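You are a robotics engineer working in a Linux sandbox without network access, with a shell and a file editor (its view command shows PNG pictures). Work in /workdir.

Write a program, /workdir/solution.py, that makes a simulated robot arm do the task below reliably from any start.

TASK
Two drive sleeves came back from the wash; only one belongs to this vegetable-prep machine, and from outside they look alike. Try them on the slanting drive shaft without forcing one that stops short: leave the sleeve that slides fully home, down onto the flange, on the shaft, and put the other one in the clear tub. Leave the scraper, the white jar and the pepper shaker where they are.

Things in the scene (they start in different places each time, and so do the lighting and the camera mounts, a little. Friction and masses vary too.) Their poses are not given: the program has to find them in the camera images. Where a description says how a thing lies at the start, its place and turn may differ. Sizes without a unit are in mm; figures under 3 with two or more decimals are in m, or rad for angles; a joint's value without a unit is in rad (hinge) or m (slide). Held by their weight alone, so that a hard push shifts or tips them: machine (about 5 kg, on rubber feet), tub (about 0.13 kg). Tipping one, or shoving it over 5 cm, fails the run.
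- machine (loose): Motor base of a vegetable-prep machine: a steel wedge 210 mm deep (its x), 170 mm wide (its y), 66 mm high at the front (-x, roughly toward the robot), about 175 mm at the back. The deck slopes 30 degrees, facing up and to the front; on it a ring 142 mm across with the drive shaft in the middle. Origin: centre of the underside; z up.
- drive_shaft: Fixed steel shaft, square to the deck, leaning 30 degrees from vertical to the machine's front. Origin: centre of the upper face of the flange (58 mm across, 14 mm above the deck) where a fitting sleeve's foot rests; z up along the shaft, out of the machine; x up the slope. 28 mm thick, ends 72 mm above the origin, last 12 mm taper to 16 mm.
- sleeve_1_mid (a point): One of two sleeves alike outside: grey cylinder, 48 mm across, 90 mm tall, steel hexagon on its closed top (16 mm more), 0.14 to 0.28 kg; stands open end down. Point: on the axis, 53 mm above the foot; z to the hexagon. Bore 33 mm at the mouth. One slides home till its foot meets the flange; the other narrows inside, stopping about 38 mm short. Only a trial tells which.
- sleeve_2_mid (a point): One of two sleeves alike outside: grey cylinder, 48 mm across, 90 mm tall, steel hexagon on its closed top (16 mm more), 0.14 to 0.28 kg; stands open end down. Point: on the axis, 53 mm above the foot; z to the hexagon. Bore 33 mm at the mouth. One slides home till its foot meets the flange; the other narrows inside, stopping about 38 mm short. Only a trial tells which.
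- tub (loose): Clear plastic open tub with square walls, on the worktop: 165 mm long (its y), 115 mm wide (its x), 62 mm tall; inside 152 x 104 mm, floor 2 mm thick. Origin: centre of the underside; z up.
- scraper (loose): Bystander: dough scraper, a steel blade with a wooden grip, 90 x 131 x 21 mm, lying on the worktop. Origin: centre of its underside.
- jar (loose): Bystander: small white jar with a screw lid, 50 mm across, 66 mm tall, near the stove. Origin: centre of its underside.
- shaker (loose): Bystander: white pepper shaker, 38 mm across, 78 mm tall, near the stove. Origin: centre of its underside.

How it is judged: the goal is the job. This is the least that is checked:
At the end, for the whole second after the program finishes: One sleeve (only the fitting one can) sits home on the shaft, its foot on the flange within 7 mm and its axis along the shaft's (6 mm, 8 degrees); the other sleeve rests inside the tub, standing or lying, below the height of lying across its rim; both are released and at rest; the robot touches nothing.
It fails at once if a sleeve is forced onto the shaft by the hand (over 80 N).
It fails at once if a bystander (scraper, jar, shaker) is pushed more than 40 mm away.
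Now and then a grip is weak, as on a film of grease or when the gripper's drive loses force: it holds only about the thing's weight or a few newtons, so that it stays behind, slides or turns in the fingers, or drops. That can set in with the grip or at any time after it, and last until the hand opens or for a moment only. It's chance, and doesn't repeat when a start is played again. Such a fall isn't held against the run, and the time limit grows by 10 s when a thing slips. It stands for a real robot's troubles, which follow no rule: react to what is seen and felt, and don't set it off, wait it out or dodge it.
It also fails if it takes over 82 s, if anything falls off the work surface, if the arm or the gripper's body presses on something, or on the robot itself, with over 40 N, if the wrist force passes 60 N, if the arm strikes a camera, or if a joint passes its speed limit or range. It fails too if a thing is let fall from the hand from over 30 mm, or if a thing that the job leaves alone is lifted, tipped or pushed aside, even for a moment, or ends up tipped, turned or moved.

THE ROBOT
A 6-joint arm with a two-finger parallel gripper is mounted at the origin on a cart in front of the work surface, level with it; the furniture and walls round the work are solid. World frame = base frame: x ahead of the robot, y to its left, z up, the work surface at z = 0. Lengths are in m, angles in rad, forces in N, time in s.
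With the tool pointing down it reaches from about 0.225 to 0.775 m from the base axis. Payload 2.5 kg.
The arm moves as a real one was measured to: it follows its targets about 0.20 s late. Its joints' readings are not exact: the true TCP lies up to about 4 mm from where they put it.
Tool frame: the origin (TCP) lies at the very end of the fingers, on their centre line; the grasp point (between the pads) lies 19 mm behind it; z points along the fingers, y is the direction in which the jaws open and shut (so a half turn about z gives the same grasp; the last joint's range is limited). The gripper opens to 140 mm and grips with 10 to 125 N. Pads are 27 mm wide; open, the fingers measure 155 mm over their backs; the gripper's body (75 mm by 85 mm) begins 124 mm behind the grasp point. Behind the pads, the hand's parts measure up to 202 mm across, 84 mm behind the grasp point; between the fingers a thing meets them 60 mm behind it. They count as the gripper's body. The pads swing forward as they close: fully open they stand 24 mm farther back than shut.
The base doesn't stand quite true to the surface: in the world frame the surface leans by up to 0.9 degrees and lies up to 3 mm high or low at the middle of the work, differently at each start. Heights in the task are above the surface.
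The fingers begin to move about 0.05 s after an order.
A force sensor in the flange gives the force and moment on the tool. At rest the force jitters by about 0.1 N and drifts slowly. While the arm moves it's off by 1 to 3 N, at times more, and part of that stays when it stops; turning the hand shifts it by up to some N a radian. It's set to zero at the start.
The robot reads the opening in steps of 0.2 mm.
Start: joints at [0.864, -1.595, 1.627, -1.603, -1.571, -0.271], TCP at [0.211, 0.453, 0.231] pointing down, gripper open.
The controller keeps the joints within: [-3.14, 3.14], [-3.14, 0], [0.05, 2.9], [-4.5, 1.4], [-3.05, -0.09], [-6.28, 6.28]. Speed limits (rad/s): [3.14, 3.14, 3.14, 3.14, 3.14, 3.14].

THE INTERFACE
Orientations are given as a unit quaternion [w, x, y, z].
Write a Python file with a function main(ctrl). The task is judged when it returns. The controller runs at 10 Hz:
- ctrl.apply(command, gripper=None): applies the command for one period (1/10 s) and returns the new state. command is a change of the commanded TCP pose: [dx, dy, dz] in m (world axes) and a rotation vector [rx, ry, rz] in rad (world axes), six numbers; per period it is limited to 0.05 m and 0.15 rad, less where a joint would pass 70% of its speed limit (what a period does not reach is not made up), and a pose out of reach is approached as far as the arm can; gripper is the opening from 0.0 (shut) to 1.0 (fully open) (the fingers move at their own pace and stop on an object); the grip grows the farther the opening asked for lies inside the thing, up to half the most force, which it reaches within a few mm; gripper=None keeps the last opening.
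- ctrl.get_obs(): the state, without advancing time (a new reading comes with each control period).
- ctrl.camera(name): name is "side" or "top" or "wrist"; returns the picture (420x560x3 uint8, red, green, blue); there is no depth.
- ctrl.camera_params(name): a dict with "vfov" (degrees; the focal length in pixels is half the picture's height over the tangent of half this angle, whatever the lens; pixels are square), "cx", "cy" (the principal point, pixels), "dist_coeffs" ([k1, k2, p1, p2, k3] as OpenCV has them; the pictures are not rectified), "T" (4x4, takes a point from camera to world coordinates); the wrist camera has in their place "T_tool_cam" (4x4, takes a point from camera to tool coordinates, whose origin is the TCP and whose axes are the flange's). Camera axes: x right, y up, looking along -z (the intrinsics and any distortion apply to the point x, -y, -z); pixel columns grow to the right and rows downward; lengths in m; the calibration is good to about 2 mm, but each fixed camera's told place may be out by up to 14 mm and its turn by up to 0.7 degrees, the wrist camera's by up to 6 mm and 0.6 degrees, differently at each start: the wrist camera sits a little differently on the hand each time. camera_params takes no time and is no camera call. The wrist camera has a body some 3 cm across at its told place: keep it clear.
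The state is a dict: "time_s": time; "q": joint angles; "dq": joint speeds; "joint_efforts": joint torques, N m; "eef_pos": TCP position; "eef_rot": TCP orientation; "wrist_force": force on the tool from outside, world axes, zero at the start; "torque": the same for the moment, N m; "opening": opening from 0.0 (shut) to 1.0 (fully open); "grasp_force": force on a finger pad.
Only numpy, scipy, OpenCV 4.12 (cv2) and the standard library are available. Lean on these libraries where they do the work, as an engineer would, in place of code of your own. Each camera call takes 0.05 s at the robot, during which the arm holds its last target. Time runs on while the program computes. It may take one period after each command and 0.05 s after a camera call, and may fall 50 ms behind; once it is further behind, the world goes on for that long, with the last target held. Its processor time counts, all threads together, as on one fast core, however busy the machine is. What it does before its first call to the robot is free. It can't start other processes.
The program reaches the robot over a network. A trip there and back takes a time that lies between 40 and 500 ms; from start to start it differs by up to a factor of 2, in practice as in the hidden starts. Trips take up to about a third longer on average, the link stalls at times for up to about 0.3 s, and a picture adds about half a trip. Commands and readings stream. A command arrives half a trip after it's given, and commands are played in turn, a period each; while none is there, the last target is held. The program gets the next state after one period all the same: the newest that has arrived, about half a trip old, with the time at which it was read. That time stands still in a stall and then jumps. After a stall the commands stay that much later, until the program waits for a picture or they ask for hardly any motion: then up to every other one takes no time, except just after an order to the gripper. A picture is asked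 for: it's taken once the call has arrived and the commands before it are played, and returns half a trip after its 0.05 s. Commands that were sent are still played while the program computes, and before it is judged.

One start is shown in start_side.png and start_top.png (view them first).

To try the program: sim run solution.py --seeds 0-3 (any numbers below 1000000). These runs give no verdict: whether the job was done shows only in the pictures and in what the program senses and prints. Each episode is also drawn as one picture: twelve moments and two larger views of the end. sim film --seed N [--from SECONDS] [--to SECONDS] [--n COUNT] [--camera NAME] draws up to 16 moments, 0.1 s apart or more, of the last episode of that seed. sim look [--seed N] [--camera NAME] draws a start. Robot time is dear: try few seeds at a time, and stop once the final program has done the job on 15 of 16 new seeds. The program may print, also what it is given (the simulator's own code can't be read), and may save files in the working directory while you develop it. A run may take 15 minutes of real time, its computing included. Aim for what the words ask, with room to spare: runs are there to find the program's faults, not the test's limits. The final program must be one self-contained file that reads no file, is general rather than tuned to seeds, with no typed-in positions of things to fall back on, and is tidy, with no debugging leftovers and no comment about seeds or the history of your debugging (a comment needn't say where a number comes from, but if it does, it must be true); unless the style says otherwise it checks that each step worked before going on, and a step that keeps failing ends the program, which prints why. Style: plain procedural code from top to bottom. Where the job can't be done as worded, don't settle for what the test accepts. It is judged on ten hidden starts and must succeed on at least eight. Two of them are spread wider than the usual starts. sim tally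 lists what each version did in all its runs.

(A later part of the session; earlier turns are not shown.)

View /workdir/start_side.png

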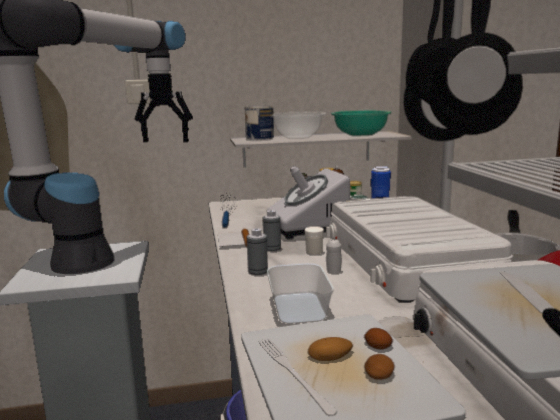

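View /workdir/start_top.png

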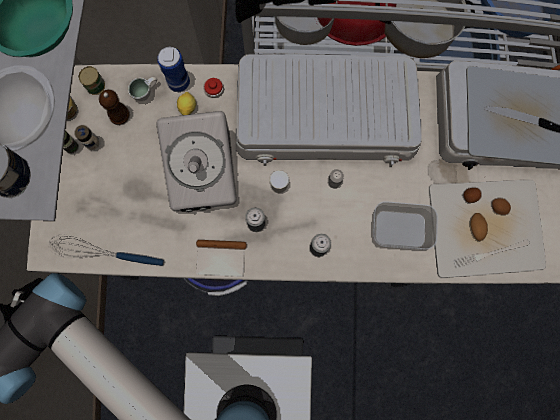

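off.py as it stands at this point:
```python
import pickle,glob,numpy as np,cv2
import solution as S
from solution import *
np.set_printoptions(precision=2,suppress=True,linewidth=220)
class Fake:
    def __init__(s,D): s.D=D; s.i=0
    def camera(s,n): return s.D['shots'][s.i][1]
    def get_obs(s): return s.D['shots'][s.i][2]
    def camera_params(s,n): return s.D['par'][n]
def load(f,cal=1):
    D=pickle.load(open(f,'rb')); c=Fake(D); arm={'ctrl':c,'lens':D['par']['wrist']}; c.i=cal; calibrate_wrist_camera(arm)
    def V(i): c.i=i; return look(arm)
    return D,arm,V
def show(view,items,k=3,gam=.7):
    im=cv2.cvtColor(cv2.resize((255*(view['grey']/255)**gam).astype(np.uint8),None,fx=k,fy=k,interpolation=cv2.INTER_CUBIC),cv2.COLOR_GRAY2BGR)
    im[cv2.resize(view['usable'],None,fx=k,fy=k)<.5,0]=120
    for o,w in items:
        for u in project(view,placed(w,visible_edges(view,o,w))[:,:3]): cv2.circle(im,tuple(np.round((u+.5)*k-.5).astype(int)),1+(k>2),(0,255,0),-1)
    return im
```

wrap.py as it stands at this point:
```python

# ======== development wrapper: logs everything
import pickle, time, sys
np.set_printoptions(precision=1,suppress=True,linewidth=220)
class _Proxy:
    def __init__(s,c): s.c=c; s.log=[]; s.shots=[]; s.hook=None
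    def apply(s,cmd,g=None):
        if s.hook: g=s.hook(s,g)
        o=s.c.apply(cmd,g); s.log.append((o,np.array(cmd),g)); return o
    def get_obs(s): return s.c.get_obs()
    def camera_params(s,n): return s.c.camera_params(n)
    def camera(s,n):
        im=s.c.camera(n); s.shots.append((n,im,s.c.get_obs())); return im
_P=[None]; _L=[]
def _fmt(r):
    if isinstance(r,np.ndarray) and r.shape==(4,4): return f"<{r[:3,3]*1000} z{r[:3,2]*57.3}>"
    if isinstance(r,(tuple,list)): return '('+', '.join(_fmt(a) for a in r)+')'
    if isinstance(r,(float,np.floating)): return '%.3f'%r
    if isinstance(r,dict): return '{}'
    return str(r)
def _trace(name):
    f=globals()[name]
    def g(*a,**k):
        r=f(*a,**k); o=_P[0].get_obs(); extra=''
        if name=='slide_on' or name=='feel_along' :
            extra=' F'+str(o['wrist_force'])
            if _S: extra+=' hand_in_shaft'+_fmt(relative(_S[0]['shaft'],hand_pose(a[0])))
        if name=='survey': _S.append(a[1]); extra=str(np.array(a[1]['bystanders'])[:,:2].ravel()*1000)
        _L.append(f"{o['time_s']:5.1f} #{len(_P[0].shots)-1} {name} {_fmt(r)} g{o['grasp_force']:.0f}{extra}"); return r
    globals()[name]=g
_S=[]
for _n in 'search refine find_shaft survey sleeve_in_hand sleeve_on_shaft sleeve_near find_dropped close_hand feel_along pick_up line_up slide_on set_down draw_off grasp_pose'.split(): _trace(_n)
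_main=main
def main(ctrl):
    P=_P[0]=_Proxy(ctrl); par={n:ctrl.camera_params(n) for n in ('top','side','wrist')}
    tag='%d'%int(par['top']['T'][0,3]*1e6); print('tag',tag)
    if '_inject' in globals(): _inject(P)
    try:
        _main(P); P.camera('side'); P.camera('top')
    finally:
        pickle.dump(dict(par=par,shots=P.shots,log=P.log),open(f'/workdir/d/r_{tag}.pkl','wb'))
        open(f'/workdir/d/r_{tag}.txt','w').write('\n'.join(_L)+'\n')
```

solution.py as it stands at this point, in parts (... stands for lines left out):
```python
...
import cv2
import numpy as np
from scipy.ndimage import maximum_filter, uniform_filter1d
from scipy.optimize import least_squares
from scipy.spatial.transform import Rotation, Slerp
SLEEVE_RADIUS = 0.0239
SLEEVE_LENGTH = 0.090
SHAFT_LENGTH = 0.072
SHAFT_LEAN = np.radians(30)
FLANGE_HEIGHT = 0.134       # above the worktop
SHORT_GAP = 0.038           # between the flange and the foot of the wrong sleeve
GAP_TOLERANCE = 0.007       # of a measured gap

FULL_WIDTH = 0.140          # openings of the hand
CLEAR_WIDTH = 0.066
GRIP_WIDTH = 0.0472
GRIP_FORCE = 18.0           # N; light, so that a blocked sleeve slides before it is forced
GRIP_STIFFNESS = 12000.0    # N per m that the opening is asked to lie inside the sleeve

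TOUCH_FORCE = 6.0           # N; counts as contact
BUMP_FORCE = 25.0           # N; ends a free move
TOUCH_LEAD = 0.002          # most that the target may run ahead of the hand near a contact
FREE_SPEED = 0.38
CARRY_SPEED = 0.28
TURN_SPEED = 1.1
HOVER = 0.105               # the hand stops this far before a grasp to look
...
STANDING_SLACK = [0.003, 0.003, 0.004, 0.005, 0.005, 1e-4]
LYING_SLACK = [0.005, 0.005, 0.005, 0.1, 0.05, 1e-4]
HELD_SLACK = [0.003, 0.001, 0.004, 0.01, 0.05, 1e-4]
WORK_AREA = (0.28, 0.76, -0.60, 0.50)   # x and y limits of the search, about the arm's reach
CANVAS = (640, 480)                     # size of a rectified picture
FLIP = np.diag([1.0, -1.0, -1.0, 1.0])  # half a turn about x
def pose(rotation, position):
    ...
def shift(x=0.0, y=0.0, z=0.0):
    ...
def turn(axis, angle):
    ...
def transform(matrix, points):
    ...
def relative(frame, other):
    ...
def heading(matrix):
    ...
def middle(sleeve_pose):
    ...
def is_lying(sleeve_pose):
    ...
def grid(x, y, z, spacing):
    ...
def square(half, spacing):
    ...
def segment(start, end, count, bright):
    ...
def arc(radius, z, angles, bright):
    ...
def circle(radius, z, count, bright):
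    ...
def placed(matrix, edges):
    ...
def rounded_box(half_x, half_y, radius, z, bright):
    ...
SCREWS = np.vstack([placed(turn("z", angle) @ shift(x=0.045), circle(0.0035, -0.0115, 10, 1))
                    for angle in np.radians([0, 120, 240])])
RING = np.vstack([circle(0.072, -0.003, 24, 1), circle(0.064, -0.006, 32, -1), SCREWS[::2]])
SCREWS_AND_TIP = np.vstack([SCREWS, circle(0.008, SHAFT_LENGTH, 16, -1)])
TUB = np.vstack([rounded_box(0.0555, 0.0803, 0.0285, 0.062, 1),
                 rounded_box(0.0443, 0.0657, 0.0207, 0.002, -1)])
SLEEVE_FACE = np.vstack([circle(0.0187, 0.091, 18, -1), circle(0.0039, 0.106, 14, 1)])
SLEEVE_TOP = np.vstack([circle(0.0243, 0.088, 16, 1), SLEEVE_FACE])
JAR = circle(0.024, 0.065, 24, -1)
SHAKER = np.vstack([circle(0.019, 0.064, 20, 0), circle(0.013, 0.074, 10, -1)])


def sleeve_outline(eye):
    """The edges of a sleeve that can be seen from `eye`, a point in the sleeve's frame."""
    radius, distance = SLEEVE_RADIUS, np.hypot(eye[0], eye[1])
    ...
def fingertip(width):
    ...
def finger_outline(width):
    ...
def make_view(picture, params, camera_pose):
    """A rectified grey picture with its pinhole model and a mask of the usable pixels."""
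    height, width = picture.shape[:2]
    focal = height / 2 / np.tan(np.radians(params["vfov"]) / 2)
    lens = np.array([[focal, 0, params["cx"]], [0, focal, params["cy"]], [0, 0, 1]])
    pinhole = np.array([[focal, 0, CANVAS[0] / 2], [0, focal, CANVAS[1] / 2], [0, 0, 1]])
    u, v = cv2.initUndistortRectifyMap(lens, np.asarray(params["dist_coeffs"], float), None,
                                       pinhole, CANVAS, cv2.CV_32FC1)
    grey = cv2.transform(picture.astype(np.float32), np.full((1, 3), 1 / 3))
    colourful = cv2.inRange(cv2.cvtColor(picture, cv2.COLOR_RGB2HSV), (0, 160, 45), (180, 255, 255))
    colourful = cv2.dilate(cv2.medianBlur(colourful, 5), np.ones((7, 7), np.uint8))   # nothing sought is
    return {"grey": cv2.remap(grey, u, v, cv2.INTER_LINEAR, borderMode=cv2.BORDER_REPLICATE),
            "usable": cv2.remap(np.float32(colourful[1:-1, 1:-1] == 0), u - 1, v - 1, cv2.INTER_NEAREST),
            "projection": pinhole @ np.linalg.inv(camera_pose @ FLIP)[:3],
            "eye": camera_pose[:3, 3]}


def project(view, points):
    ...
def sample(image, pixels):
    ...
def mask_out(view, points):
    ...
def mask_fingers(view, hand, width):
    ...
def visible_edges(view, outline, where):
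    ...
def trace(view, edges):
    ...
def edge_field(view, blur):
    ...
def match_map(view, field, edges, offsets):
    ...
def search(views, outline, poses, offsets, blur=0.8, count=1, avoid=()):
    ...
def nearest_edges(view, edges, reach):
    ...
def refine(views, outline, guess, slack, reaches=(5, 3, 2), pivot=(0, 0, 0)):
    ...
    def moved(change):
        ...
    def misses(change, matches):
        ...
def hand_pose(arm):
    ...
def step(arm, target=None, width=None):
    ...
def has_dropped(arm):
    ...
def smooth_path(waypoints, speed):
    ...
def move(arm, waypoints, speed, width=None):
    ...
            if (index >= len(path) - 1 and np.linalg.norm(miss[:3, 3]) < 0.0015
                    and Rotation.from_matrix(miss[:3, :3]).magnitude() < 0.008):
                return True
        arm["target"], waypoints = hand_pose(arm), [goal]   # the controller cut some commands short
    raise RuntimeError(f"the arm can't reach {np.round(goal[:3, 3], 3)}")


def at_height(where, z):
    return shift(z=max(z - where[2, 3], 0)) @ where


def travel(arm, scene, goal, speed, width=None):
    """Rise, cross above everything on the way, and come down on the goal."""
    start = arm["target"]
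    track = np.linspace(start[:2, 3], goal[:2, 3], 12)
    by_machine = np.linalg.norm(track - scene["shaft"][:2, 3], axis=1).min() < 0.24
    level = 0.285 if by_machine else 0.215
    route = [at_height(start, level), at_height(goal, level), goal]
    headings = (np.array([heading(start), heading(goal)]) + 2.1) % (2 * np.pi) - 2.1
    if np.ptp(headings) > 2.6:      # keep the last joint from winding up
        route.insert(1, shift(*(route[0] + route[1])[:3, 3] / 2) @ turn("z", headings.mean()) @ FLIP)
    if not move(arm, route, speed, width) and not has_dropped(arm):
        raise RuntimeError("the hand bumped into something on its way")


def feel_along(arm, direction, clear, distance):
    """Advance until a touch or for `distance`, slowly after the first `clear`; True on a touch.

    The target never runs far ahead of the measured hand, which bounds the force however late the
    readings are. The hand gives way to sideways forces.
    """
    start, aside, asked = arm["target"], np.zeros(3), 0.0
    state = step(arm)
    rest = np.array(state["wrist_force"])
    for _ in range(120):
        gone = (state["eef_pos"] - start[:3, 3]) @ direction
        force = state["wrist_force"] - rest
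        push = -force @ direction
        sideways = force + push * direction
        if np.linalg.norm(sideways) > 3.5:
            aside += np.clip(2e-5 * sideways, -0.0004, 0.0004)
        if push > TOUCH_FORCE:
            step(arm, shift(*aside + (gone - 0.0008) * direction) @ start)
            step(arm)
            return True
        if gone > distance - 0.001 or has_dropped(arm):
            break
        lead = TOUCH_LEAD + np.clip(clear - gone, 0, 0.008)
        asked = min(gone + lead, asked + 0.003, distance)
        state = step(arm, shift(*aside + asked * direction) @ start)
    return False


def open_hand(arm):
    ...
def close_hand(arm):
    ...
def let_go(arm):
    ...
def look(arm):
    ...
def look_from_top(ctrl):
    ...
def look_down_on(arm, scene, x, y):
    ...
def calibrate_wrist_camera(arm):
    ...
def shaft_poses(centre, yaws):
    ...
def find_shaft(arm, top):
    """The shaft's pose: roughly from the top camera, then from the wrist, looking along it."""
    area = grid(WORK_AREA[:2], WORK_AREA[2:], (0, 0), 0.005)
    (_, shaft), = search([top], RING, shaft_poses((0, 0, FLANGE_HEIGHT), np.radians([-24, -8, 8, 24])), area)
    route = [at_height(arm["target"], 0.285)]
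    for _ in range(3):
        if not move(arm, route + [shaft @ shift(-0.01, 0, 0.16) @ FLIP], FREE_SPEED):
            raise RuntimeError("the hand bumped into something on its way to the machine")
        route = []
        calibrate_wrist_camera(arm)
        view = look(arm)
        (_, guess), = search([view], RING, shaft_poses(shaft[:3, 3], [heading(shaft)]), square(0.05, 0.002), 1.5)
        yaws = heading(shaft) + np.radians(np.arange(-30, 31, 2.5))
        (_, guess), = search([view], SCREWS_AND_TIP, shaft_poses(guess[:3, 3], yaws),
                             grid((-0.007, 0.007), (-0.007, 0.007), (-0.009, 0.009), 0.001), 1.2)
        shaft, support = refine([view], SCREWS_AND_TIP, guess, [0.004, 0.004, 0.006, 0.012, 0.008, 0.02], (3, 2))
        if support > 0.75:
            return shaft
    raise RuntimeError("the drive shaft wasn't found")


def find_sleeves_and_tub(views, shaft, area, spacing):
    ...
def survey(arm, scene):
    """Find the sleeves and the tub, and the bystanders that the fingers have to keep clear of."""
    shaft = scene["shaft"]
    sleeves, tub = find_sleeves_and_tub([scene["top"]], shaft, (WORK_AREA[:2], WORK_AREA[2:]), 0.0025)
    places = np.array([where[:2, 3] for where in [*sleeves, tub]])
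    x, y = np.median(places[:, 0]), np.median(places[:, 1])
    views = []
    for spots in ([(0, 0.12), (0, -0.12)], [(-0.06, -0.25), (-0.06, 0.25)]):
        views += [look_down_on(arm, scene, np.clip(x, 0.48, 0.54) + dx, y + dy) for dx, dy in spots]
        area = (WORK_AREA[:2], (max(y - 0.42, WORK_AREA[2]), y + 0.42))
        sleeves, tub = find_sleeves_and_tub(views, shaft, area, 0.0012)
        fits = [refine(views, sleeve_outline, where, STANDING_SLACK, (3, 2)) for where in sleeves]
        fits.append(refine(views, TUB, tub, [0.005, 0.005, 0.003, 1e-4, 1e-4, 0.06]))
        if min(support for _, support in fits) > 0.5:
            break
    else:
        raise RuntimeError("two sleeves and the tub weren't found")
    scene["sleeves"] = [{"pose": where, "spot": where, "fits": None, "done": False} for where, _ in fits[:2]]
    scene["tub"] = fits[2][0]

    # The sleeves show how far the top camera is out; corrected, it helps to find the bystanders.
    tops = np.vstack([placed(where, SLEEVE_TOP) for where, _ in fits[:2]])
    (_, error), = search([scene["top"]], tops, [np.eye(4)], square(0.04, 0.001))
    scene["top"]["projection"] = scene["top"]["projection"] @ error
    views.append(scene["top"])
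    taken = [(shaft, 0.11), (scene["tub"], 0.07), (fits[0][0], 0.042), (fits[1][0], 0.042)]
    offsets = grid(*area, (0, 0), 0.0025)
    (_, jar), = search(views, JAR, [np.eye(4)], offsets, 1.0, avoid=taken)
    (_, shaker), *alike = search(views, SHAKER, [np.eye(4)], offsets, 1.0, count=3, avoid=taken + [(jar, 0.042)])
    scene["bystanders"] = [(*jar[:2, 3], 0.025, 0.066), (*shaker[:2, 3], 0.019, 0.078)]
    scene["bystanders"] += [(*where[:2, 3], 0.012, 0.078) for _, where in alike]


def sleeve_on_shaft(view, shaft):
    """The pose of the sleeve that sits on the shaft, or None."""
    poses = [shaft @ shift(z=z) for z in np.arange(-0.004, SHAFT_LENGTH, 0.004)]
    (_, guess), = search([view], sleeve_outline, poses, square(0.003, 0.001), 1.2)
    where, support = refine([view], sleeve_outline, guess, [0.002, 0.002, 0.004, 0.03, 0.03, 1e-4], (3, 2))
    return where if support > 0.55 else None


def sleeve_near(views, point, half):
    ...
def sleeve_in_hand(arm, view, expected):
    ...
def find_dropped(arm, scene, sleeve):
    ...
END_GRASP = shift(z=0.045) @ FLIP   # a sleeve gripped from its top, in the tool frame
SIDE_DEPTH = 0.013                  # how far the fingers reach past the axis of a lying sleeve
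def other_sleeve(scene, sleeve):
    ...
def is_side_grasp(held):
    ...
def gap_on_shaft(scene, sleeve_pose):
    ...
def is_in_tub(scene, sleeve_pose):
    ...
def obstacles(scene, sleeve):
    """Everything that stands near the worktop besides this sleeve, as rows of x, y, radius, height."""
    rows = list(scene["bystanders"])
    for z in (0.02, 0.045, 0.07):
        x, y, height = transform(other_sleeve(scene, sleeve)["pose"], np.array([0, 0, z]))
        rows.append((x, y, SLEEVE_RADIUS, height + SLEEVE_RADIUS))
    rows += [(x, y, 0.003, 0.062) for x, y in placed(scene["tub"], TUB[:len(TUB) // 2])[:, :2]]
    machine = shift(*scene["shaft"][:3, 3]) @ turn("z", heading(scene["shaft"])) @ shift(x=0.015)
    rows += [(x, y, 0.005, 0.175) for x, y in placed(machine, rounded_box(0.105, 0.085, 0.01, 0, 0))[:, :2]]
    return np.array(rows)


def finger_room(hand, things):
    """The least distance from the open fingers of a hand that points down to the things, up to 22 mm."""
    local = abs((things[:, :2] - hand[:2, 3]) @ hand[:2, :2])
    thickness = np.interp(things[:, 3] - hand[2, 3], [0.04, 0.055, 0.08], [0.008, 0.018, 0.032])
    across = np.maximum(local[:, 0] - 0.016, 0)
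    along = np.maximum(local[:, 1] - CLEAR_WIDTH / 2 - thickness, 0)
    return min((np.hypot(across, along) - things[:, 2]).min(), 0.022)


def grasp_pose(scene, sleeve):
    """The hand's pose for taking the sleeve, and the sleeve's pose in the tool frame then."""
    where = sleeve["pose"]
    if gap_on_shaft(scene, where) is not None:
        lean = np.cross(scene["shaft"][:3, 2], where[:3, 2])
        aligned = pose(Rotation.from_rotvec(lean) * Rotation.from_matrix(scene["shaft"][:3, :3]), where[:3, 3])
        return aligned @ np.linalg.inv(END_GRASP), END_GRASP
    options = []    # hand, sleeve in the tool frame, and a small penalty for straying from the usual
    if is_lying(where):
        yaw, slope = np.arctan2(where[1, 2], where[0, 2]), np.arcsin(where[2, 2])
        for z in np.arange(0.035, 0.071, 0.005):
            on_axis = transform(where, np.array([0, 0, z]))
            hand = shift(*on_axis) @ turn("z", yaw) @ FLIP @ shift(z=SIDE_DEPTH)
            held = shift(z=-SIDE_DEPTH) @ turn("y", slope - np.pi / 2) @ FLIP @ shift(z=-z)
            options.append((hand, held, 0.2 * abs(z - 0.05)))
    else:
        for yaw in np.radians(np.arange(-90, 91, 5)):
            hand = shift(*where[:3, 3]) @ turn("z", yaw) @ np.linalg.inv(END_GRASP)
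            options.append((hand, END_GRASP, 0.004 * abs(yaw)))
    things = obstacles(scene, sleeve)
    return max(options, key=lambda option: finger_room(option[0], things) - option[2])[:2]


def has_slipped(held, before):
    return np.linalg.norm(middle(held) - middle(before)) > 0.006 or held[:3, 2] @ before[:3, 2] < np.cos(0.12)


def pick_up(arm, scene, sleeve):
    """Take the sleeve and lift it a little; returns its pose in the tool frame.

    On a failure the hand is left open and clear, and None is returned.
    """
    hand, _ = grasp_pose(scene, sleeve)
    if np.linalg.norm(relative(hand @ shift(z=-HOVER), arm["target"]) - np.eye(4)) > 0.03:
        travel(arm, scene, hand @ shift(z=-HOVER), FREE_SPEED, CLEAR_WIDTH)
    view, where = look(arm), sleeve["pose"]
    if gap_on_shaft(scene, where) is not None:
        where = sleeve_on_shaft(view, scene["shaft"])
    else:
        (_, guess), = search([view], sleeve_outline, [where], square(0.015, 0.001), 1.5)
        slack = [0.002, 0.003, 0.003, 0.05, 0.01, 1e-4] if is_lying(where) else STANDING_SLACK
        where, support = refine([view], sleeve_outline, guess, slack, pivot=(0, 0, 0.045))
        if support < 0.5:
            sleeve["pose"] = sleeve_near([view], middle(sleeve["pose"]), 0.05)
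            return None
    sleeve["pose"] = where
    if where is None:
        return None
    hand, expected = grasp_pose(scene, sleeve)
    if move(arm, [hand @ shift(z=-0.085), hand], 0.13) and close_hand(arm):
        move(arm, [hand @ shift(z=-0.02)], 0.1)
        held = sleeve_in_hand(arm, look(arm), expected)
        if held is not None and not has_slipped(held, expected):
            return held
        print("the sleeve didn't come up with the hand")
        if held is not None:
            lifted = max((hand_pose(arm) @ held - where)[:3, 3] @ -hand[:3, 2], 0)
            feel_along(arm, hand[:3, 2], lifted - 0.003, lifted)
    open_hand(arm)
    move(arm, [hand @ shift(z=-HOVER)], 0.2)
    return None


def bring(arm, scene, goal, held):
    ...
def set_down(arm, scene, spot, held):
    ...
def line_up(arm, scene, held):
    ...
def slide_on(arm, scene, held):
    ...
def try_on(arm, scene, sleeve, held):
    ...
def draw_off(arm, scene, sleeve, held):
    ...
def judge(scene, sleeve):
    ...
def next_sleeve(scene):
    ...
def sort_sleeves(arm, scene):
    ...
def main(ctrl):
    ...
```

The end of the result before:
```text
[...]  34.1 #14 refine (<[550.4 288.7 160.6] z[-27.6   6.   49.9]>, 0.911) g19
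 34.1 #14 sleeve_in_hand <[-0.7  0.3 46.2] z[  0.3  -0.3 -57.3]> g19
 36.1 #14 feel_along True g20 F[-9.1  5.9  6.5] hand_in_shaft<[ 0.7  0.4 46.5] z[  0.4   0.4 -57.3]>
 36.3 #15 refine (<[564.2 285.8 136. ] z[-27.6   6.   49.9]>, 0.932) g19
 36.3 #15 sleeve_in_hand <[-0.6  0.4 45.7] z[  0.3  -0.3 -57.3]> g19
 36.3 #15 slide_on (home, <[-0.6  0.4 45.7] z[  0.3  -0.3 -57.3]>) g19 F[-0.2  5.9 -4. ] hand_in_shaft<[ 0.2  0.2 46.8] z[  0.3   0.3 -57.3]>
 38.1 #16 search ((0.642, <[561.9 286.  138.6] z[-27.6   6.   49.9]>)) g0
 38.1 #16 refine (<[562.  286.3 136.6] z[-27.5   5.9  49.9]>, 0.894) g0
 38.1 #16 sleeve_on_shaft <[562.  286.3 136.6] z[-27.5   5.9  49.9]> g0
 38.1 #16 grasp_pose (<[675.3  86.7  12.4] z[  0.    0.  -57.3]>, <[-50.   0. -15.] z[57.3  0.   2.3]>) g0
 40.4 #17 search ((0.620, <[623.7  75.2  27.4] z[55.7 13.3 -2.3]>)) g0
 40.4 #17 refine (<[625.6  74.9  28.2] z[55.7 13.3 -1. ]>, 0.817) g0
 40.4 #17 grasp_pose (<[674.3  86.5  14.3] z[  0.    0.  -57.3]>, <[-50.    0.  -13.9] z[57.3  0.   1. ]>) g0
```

```bash
cd /workdir; python3 -c "
import cv2,numpy as np,pickle
D=pickle.load(open('d/r_278039.pkl','rb'))
im=[s[1][:,:,::-1] for s in D['shots']]
cv2.imwrite('m.png',np.vstack([np.hstack([im[8],im[9]]),np.hstack([im[10],im[17]])]))
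for o,c,g in D['log'][-10:]: print(o['time_s'],o['eef_pos'],o['wrist_force'])
"; sim film --seed 4 --from 14.7 --to 16.2 --n 16 --camera side
```

View /workdir/m.png

```text
39.9917 [0.6752964  0.0867932  0.12239887] [-0.20320752  3.59124166 -0.21994836]
40.0917 [0.67531643 0.08673144 0.11930942] [-0.29518508  3.85308623  0.05943852]
40.1917 [0.67532208 0.08671522 0.11807716] [-0.4538466   3.82224744 -0.03345026]
40.525 [0.67532503 0.08675954 0.11739722] [-0.13274493  3.80013802  0.33256051]
40.6333 [0.67536565 0.08673211 0.11704413] [-0.09502221  3.83798977  0.39349277]
40.7417 [0.67530779 0.08669189 0.1150862 ] [-0.41061699  3.62651988  0.29158433]
40.8333 [0.67517939 0.08665716 0.11150206] [-0.43971188  3.65053132  0.22894003]
40.925 [0.6750625  0.08662552 0.10589179] [-0.41508763  4.04228976  0.56137905]
41.0333 [0.67489605 0.08661735 0.09647934] [-0.94811931  4.17148482  0.57743624]
41.1333 [0.67469489 0.08658732 0.08572405] [-0.42331371  4.36409088  0.01516072]
picture: /workdir/pics/part_0_4.png
```

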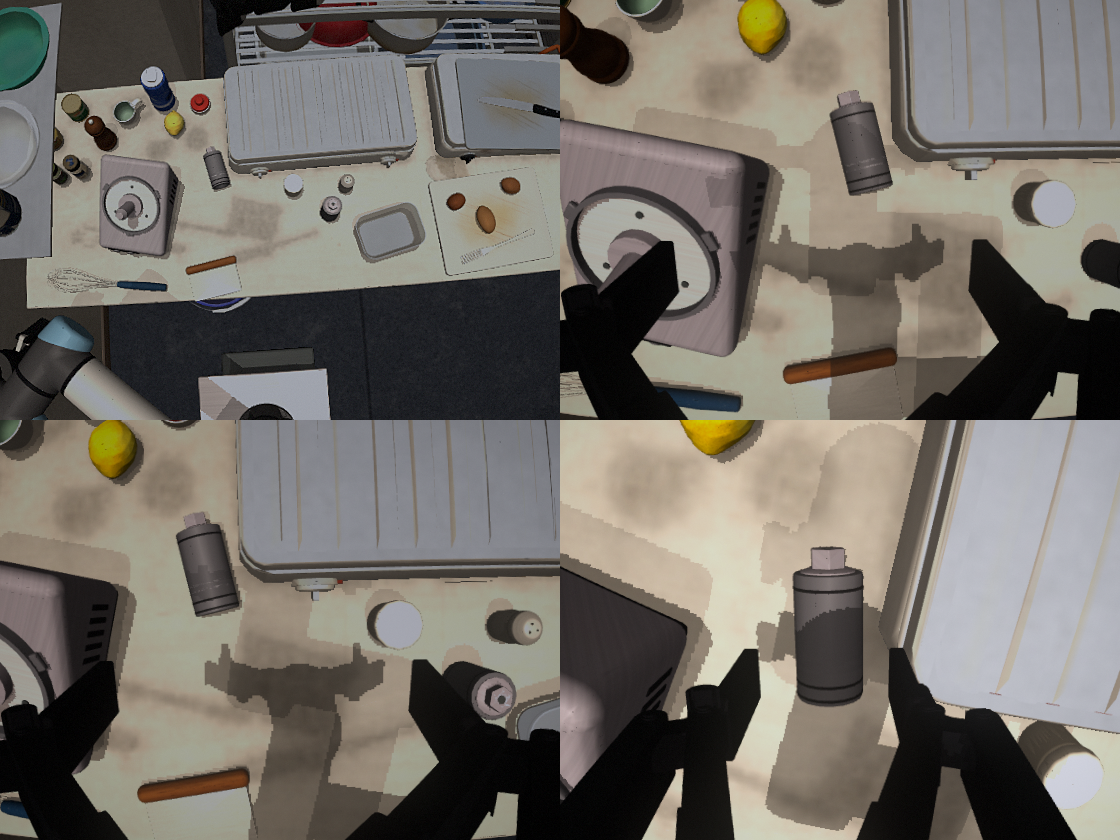

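```bash
cd /workdir; cat > t12.py <<'E'
from off import *
D,arm,V=load('d/r_278039.pkl')
top=make_view(D['shots'][0][1],D['par']['top'],D['par']['top']['T']); top['projection']=top['projection']@shift(-.015,.005)
views=[V(9),V(10),V(3),V(4),V(17),top]
side=make_view(D['shots'][0][1],D['par']['top'],D['par']['top']['T'])
out=[]
for z in (.085,.11):
  row=[]
  for v in (V(9),V(10),V(17),V(3)):
    X,Y=np.mgrid[.82:.6:-.0005,.13:-.08:-.0005]
    im=cv2.cvtColor(np.uint8(sample(v['grey'],project(v,np.dstack([X,Y,X*0+z])))),cv2.COLOR_GRAY2BGR)
    im[::40,::4]=(0,0,255); im[::4,::40]=(0,0,255); row.append(im)
  out.append(np.hstack(row))
X,Y=np.mgrid[1.02:.6:-.001,.2:-.64:-.0005]
im=cv2.cvtColor(np.uint8(sample(top['grey'],project(top,np.dstack([X,Y,X*0+.1])))),cv2.COLOR_GRAY2BGR)[:,:out[0].shape[1]]; im[::50,::4]=(0,0,255); im[::4,::100]=(0,0,255)
cv2.imwrite('m.png',np.vstack([o[:,:im.shape[1]] for o in out]+[im]))
E
python3 t12.py
```

View /workdir/m.png

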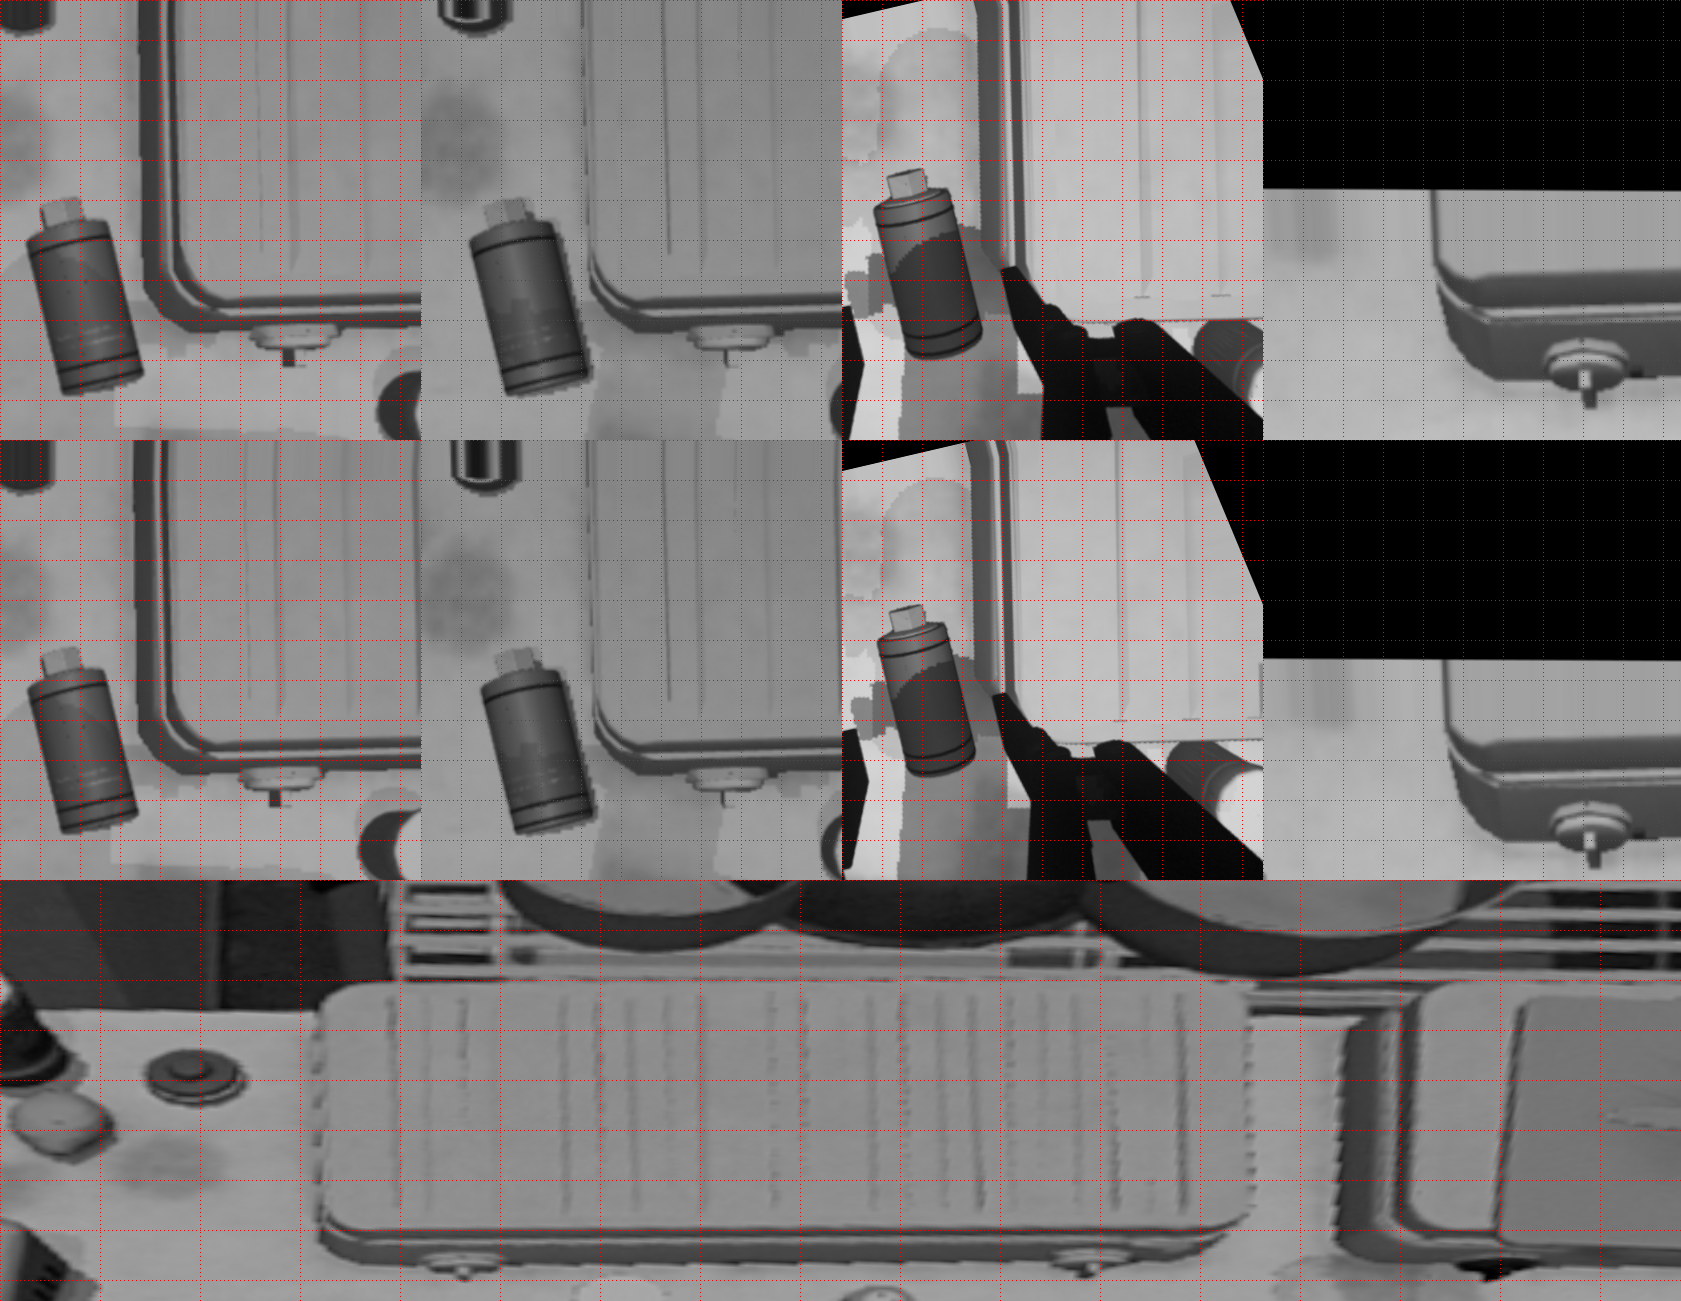

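```bash
cd /workdir; python3 - <<'E'
s=open('solution.py').read()
def rep(a,b):
    global s
    assert s.count(a)==1,(s.count(a),a); s=s.replace(a,b)
def cut(a,b,new):
    global s
    i=s.index(a); j=s.index(b,i); s=s[:i]+new+s[j:]
rep("CLEAR_WIDTH = 0.066","CLEAR_WIDTH = 0.061")
rep('''JAR = circle''','''STOVE_LID = rounded_box(0.122, 0.231, 0.025, 0.1, -1)
JAR = circle''')
rep('''    colourful = cv2.dilate(cv2.medianBlur(colourful, 5), np.ones((7, 7), np.uint8))   # nothing sought is
''','''    colourful = cv2.dilate(cv2.medianBlur(colourful, 5), np.ones((5, 5), np.uint8))
''')
rep('''    """A rectified grey picture with its pinhole model and a mask of the usable pixels."""''','''    """A rectified grey picture with its pinhole model and a mask of the usable pixels.

    Everything sought is grey or white, so strongly coloured clutter is masked out.
    """''')
cut('def travel','def feel_along','''def travel(arm, scene, goal, speed, width=None):
    """Rise, cross just above the things on the worktop and higher over the machine, and come down."""
    start = arm["target"]
    shares = np.linspace(0, 1, 21)
    track = np.linspace(start[:3, 3], goal[:3, 3], len(shares))
    distances = np.linalg.norm(track[:, :2] - scene["shaft"][:2, 3], axis=1)
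    track[:, 2] = np.maximum(np.interp(distances, [0.2, 0.28], [0.28, 0.185]), track[:, 2])
    rotations = Rotation.from_matrix([start[:3, :3], goal[:3, :3]])
    headings = (np.array([heading(start), heading(goal)]) + 2.1) % (2 * np.pi) - 2.1
    if np.ptp(headings) > 2.6:      # turn by way of the middle heading, or the last joint would wind up
        rotations = Rotation.from_matrix([start[:3, :3], (turn("z", headings.mean()) @ FLIP)[:3, :3], goal[:3, :3]])
    turns = Slerp(np.linspace(0, 1, len(rotations)), rotations)(shares)
    route = [pose(*pair) for pair in zip(turns, track)]
    if not move(arm, route + [goal], speed, width) and not has_dropped(arm):
        raise RuntimeError("the hand bumped into something on its way")


''')
rep('''def at_height(where, z):
    return shift(z=max(z - where[2, 3], 0)) @ where


''','')
rep('''route = [at_height(arm["target"], 0.285)]''','''route = [shift(z=0.06) @ arm["target"]]''')
cut('''
    # The sleeves show''','def sleeve_on_shaft','''    scene["clutter"] = find_clutter(scene, views, area)


def find_clutter(scene, views, area):
    """What the fingers have to keep clear of besides the job's own things: rows of x, y, radius, height."""
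    top, sleeves = scene["top"], [sleeve["pose"] for sleeve in scene["sleeves"]]
    tops = np.vstack([placed(where, SLEEVE_TOP) for where in sleeves])
    (_, error), = search([top], tops, [np.eye(4)], square(0.04, 0.001))
    top["projection"] = top["projection"] @ error       # the sleeves show how far this camera is out

    views = [*views, top]
    taken = [(scene["shaft"], 0.11), (scene["tub"], 0.07)] + [(where, 0.042) for where in sleeves]
    offsets = grid(*area, (0, 0), 0.0025)
    (_, jar), = search(views, JAR, [np.eye(4)], offsets, 1.0, avoid=taken)
    (_, shaker), *alike = search(views, SHAKER, [np.eye(4)], offsets, 1.0, count=3, avoid=taken + [(jar, 0.042)])
    rows = [(*jar[:2, 3], 0.025, 0.066), (*shaker[:2, 3], 0.019, 0.078)]
    rows += [(*where[:2, 3], 0.012, 0.078) for _, where in alike]

    behind = grid((WORK_AREA[0], WORK_AREA[1] + 0.2), WORK_AREA[2:], (0, 0), 0.005)
    (_, stove), = search([top], STOVE_LID, [np.eye(4)], behind, 1.0)
    rows += box_rows(stove, 0.133, 0.239, 0.1)

    places = grid(WORK_AREA[:2], WORK_AREA[2:], (0.02, 0.02), 0.006)[:, :, 0]
    coloured = sample(top["usable"], project(top, places)) == 0
    return rows + [(x, y, 0.0, 0.04) for x, y, _ in places[coloured]]


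def box_rows(centre, half_x, half_y, height):
    """Points round an upright box, as rows of x, y, radius, height."""
    corners = np.array([(1, 1), (-1, 1), (-1, -1), (1, -1), (1, 1)]) * [half_x, half_y]
    points = np.linspace(corners[:-1], corners[1:], 30).reshape(-1, 2)
    level = shift(*centre[:3, 3]) @ turn("z", heading(centre))
    return [(x, y, 0.0, height) for x, y, _ in transform(level, np.pad(points, ((0, 0), (0, 1))))]


''')
rep('''    """Find the sleeves and the tub, and the bystanders that the fingers have to keep clear of."""''','''    """Find the sleeves, the tub and the clutter from the wrist, with the top picture to aim it."""''')
cut('''    rows = list(scene["bystanders"])''','def finger_room','''    rows = scene["clutter"] + box_rows(scene["tub"], 0.058, 0.083, 0.062)
    rows += box_rows(scene["shaft"] @ shift(x=0.02), 0.11, 0.087, 0.175)
    for z in (0.02, 0.045, 0.07):
        x, y, height = transform(other_sleeve(scene, sleeve)["pose"], np.array([0, 0, z]))
        rows.append((x, y, SLEEVE_RADIUS, height + SLEEVE_RADIUS))
    return np.array(rows)


''')
cut('''    local = abs((things''','def grasp_pose','''    things = things[things[:, 3] > hand[2, 3]]
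    local = abs((things[:, :2] - hand[:2, 3]) @ hand[:2, :2])
    thickness = np.interp(things[:, 3] - hand[2, 3], [0.045, 0.058, 0.08], [0.0075, 0.018, 0.032])
    outside = np.c_[local[:, 0] - 0.015, local[:, 1] - CLEAR_WIDTH / 2 - thickness]
    distances = np.linalg.norm(np.maximum(outside, 0), axis=1) + np.minimum(outside.max(1), 0)
    return min((distances - things[:, 2]).min(), 0.022)


''')
rep("np.arange(0.035, 0.071, 0.005)","np.arange(0.02, 0.076, 0.005)")
rep('''    return max(options, key=lambda option: finger_room(option[0], things) - option[2])[:2]
''','''    hand, held, _ = max(options, key=lambda option: finger_room(option[0], things) - option[2])
    if finger_room(hand, things) < -0.004:
        raise RuntimeError("there is no room for the fingers beside a sleeve")
    return hand, held
''')
cut('''    if move(arm, [hand @ shift(z=-0.085), hand]''','''        move(arm, [hand @ shift(z=-0.02)]''','''    if reach_down(arm, hand, is_lying(where)) and close_hand(arm):
''')
rep('''def pick_up(''','''def reach_down(arm, hand, careful):
    """Bring the open fingers round a sleeve; if `careful`, by feel at the end. False if they met something."""
    if not careful:
        return move(arm, [hand @ shift(z=-0.085), hand], 0.13)
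    return (move(arm, [hand @ shift(z=-0.095), hand @ shift(z=-0.02)], 0.05)
            and not feel_along(arm, hand[:3, 2], 0.002, 0.02))


def pick_up(''')
open('solution.py','w').write(s)
E
sed -i "s/np.array(a\[1\]\['bystanders'\])\[:,:2\]/np.array(a[1]['clutter'])[[0,1,2,3,4,6],:2]/" wrap.py
cat > mk.sh <<'E'
cat solution.py wrap.py inj.py > dev.py; echo "_GRIP,_AT,_LEN=$1,$2,$3" >> dev.py
E
sh mk.sh 1 24 4; sim run dev.py --seeds 1,2 2>&1 || sim run dev.py --seeds 1-2; for t in 279262 251597; do grep -vE " (search|refine) " d/r_$t.txt | cut -c1-150; done
```

```text
seed 1: ran (26.59 s, 2.76 s of it while the program computed)
  peaks (forces smoothed over 0.04 s; joint_speed as a share of its limit): {'wrist_N': 5.35, 'joint_speed': 0.35}
  printed:
    tag 279262
    INJECT at 14.5583 [490.7  11.4 258.9]
    lost the sleeve; looking for it
    stopped: the sleeve that fell can't be found
seed 2: ran (66.57 s, 2.42 s of it while the program computed)
  peaks (forces smoothed over 0.04 s; joint_speed as a share of its limit): {'wrist_N': 20.37, 'joint_speed': 0.42}
  printed:
    tag 251597
    INJECT at 14.3833 [566.4 -77.9 155.2]
    lost the sleeve; looking for it
    trial: home
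    lost the sleeve; looking for it
    done: one sleeve is home on the shaft, the other is in the tub
seed 1 drawn, picture: /workdir/pics/film_17_1.png
seed 2 drawn, picture: /workdir/pics/film_17_2.png
2 run
  2.7 #2 find_shaft <[599.9 161.  132.3] z[-27.2  -6.5  50. ]> g0
  8.2 #4 survey None g0[ 582.5  -95.5  610.  -243.   530.    72.   647.5 -355.5  928.    49.   662.  -429. ]
  8.2 #4 grasp_pose (<[484.8 -11.3  42.2] z[  0.    0.  -57.3]>, <[ 0.  0. 45.] z[  0.    0.  -57.3]>) g0
 10.6 #5 grasp_pose (<[484.5 -10.9  47. ] z[  0.    0.  -57.3]>, <[ 0.  0. 45.] z[  0.    0.  -57.3]>) g0
 12.5 #5 close_hand True g19
 13.3 #6 sleeve_in_hand <[-0.2 -0.2 45.6] z[  0.5   0.2 -57.3]> g19
 13.3 #6 pick_up <[-0.2 -0.2 45.6] z[  0.5   0.2 -57.3]> g19
 15.0 #7 sleeve_in_hand None g0
 15.0 #7 line_up (None, False) g0
 20.7 #10 sleeve_near None g0
 22.9 #12 sleeve_near None g0
 25.0 #14 sleeve_near None g0
  3.0 #2 find_shaft <[523.4 224.1 135.2] z[-28.3   5.2  49.6]> g0
  8.2 #4 survey None g0[ 540.    30.   510.  -157.5  650.  -357.5  700.  -545.   933.    49.   667.  -429. ]
  8.2 #4 grasp_pose (<[570.6 -88.6  42.5] z[  0.    0.  -57.3]>, <[ 0.  0. 45.] z[  0.    0.  -57.3]>) g0
 10.4 #5 grasp_pose (<[569.7 -87.6  47.1] z[  0.    0.  -57.3]>, <[ 0.  0. 45.] z[  0.    0.  -57.3]>) g0
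 12.7 #5 close_hand True g19
 13.6 #6 sleeve_in_hand <[-0.7 -0.4 45.9] z[ -0.4   0.3 -57.3]> g19
 13.6 #6 pick_up <[-0.7 -0.4 45.9] z[ -0.4   0.3 -57.3]> g19
 14.7 #7 sleeve_in_hand None g0
 14.7 #7 line_up (None, False) g0
 21.6 #10 sleeve_near <[ 518.3 -104.2   22.5] z[ 42.8 -38.   -2. ]> g0
 21.6 #10 find_dropped <[ 518.3 -104.2   22.5] z[ 42.8 -38.   -2. ]> g0
 21.6 #10 grasp_pose (<[ 415.8 -250.8   41.1] z[  0.    0.  -57.3]>, <[ 0.  0. 45.] z[  0.    0.  -57.3]>) g0
 23.1 #11 grasp_pose (<[ 414.8 -249.6   43.8] z[  0.    0.  -57.3]>, <[ 0.  0. 45.] z[  0.    0.  -57.3]>) g0
 25.0 #11 close_hand True g19
 26.0 #12 sleeve_in_hand <[-0.5 -0.5 45.5] z[ -0.3   0.4 -57.3]> g19
 26.0 #12 pick_up <[-0.5 -0.5 45.5] z[ -0.3   0.4 -57.3]> g19
 29.4 #13 sleeve_in_hand <[-0.4 -0.6 45.1] z[ -0.3   0.5 -57.3]> g19
 30.2 #13 line_up (<[-0.4 -0.6 45.1] z[ -0.3   0.5 -57.3]>, True) g19
 34.1 #13 feel_along False g19 F[-3.  -1.3 -1.5] hand_in_shaft<[ 0.5 -0.2 75.7] z[ -0.3  -0.5 -57.3]>
 34.3 #14 sleeve_in_hand <[-0.5 -0.5 45.3] z[ -0.3   0.4 -57.3]> g19
 36.3 #14 feel_along True g21 F[-17.7  -1.9  14.6] hand_in_shaft<[ 1.1  0.1 46.4] z[ -0.2  -0.4 -57.3]>
 36.5 #15 sleeve_in_hand <[-0.6 -0.6 45.4] z[ -0.2   0.5 -57.3]> g19
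 36.5 #15 slide_on (home, <[-0.6 -0.6 45.4] z[ -0.2   0.5 -57.3]>) g19 F[-3.4 -1.1 -1.7] hand_in_shaft<[ 0.6 -0.1 47. ] z[ -0.3  -0.5 -57.3]>
 38.2 #16 sleeve_on_shaft <[520.9 225.5 136.2] z[-28.3   5.   49.6]> g0
 38.2 #16 grasp_pose (<[ 570.6 -150.7    7.1] z[  0.    0.  -57.3]>, <[-70.    0.  -15.4] z[57.3  0.   2. ]>) g0
 40.7 #17 grasp_pose (<[ 573.5 -153.2   11.5] z[  0.    0.  -57.3]>, <[-75.    0.  -13.6] z[57.3  0.   0.5]>) g0
 46.4 #17 feel_along False g0 F[-3.2 -0.8 -0. ] hand_in_shaft<[  48.3 -361.6 -165.5] z[-28.8  -0.6 -49.6]>
 46.8 #17 close_hand True g15
 47.7 #18 sleeve_in_hand <[-75.4   0.2 -13.4] z[57.3 -0.1  0.4]> g15
 47.7 #18 pick_up <[-75.4   0.2 -13.4] z[57.3 -0.1  0.4]> g15
 51.8 #19 sleeve_in_hand <[-76.8   0.3 -14.3] z[57.2 -0.5  2.5]> g15
 53.4 #20 sleeve_in_hand <[-75.8   0.1 -11.9] z[57.3 -0.1  0.2]> g15
 55.5 #20 feel_along True g16 F[-1.2  3.2  5.9] hand_in_shaft<[  35.8 -483.4 -156.4] z[-29.6   1.6 -49. ]>
 57.3 #21 sleeve_near None g0
 57.3 #21 set_down None g0
 65.0 #24 sleeve_near <[ 551.2 -344.2   27.4] z[-12.9  55.8  -3. ]> g0
 65.0 #24 find_dropped <[ 551.2 -344.2   27.4] z[-12.9  55.8  -3. ]> g0
```

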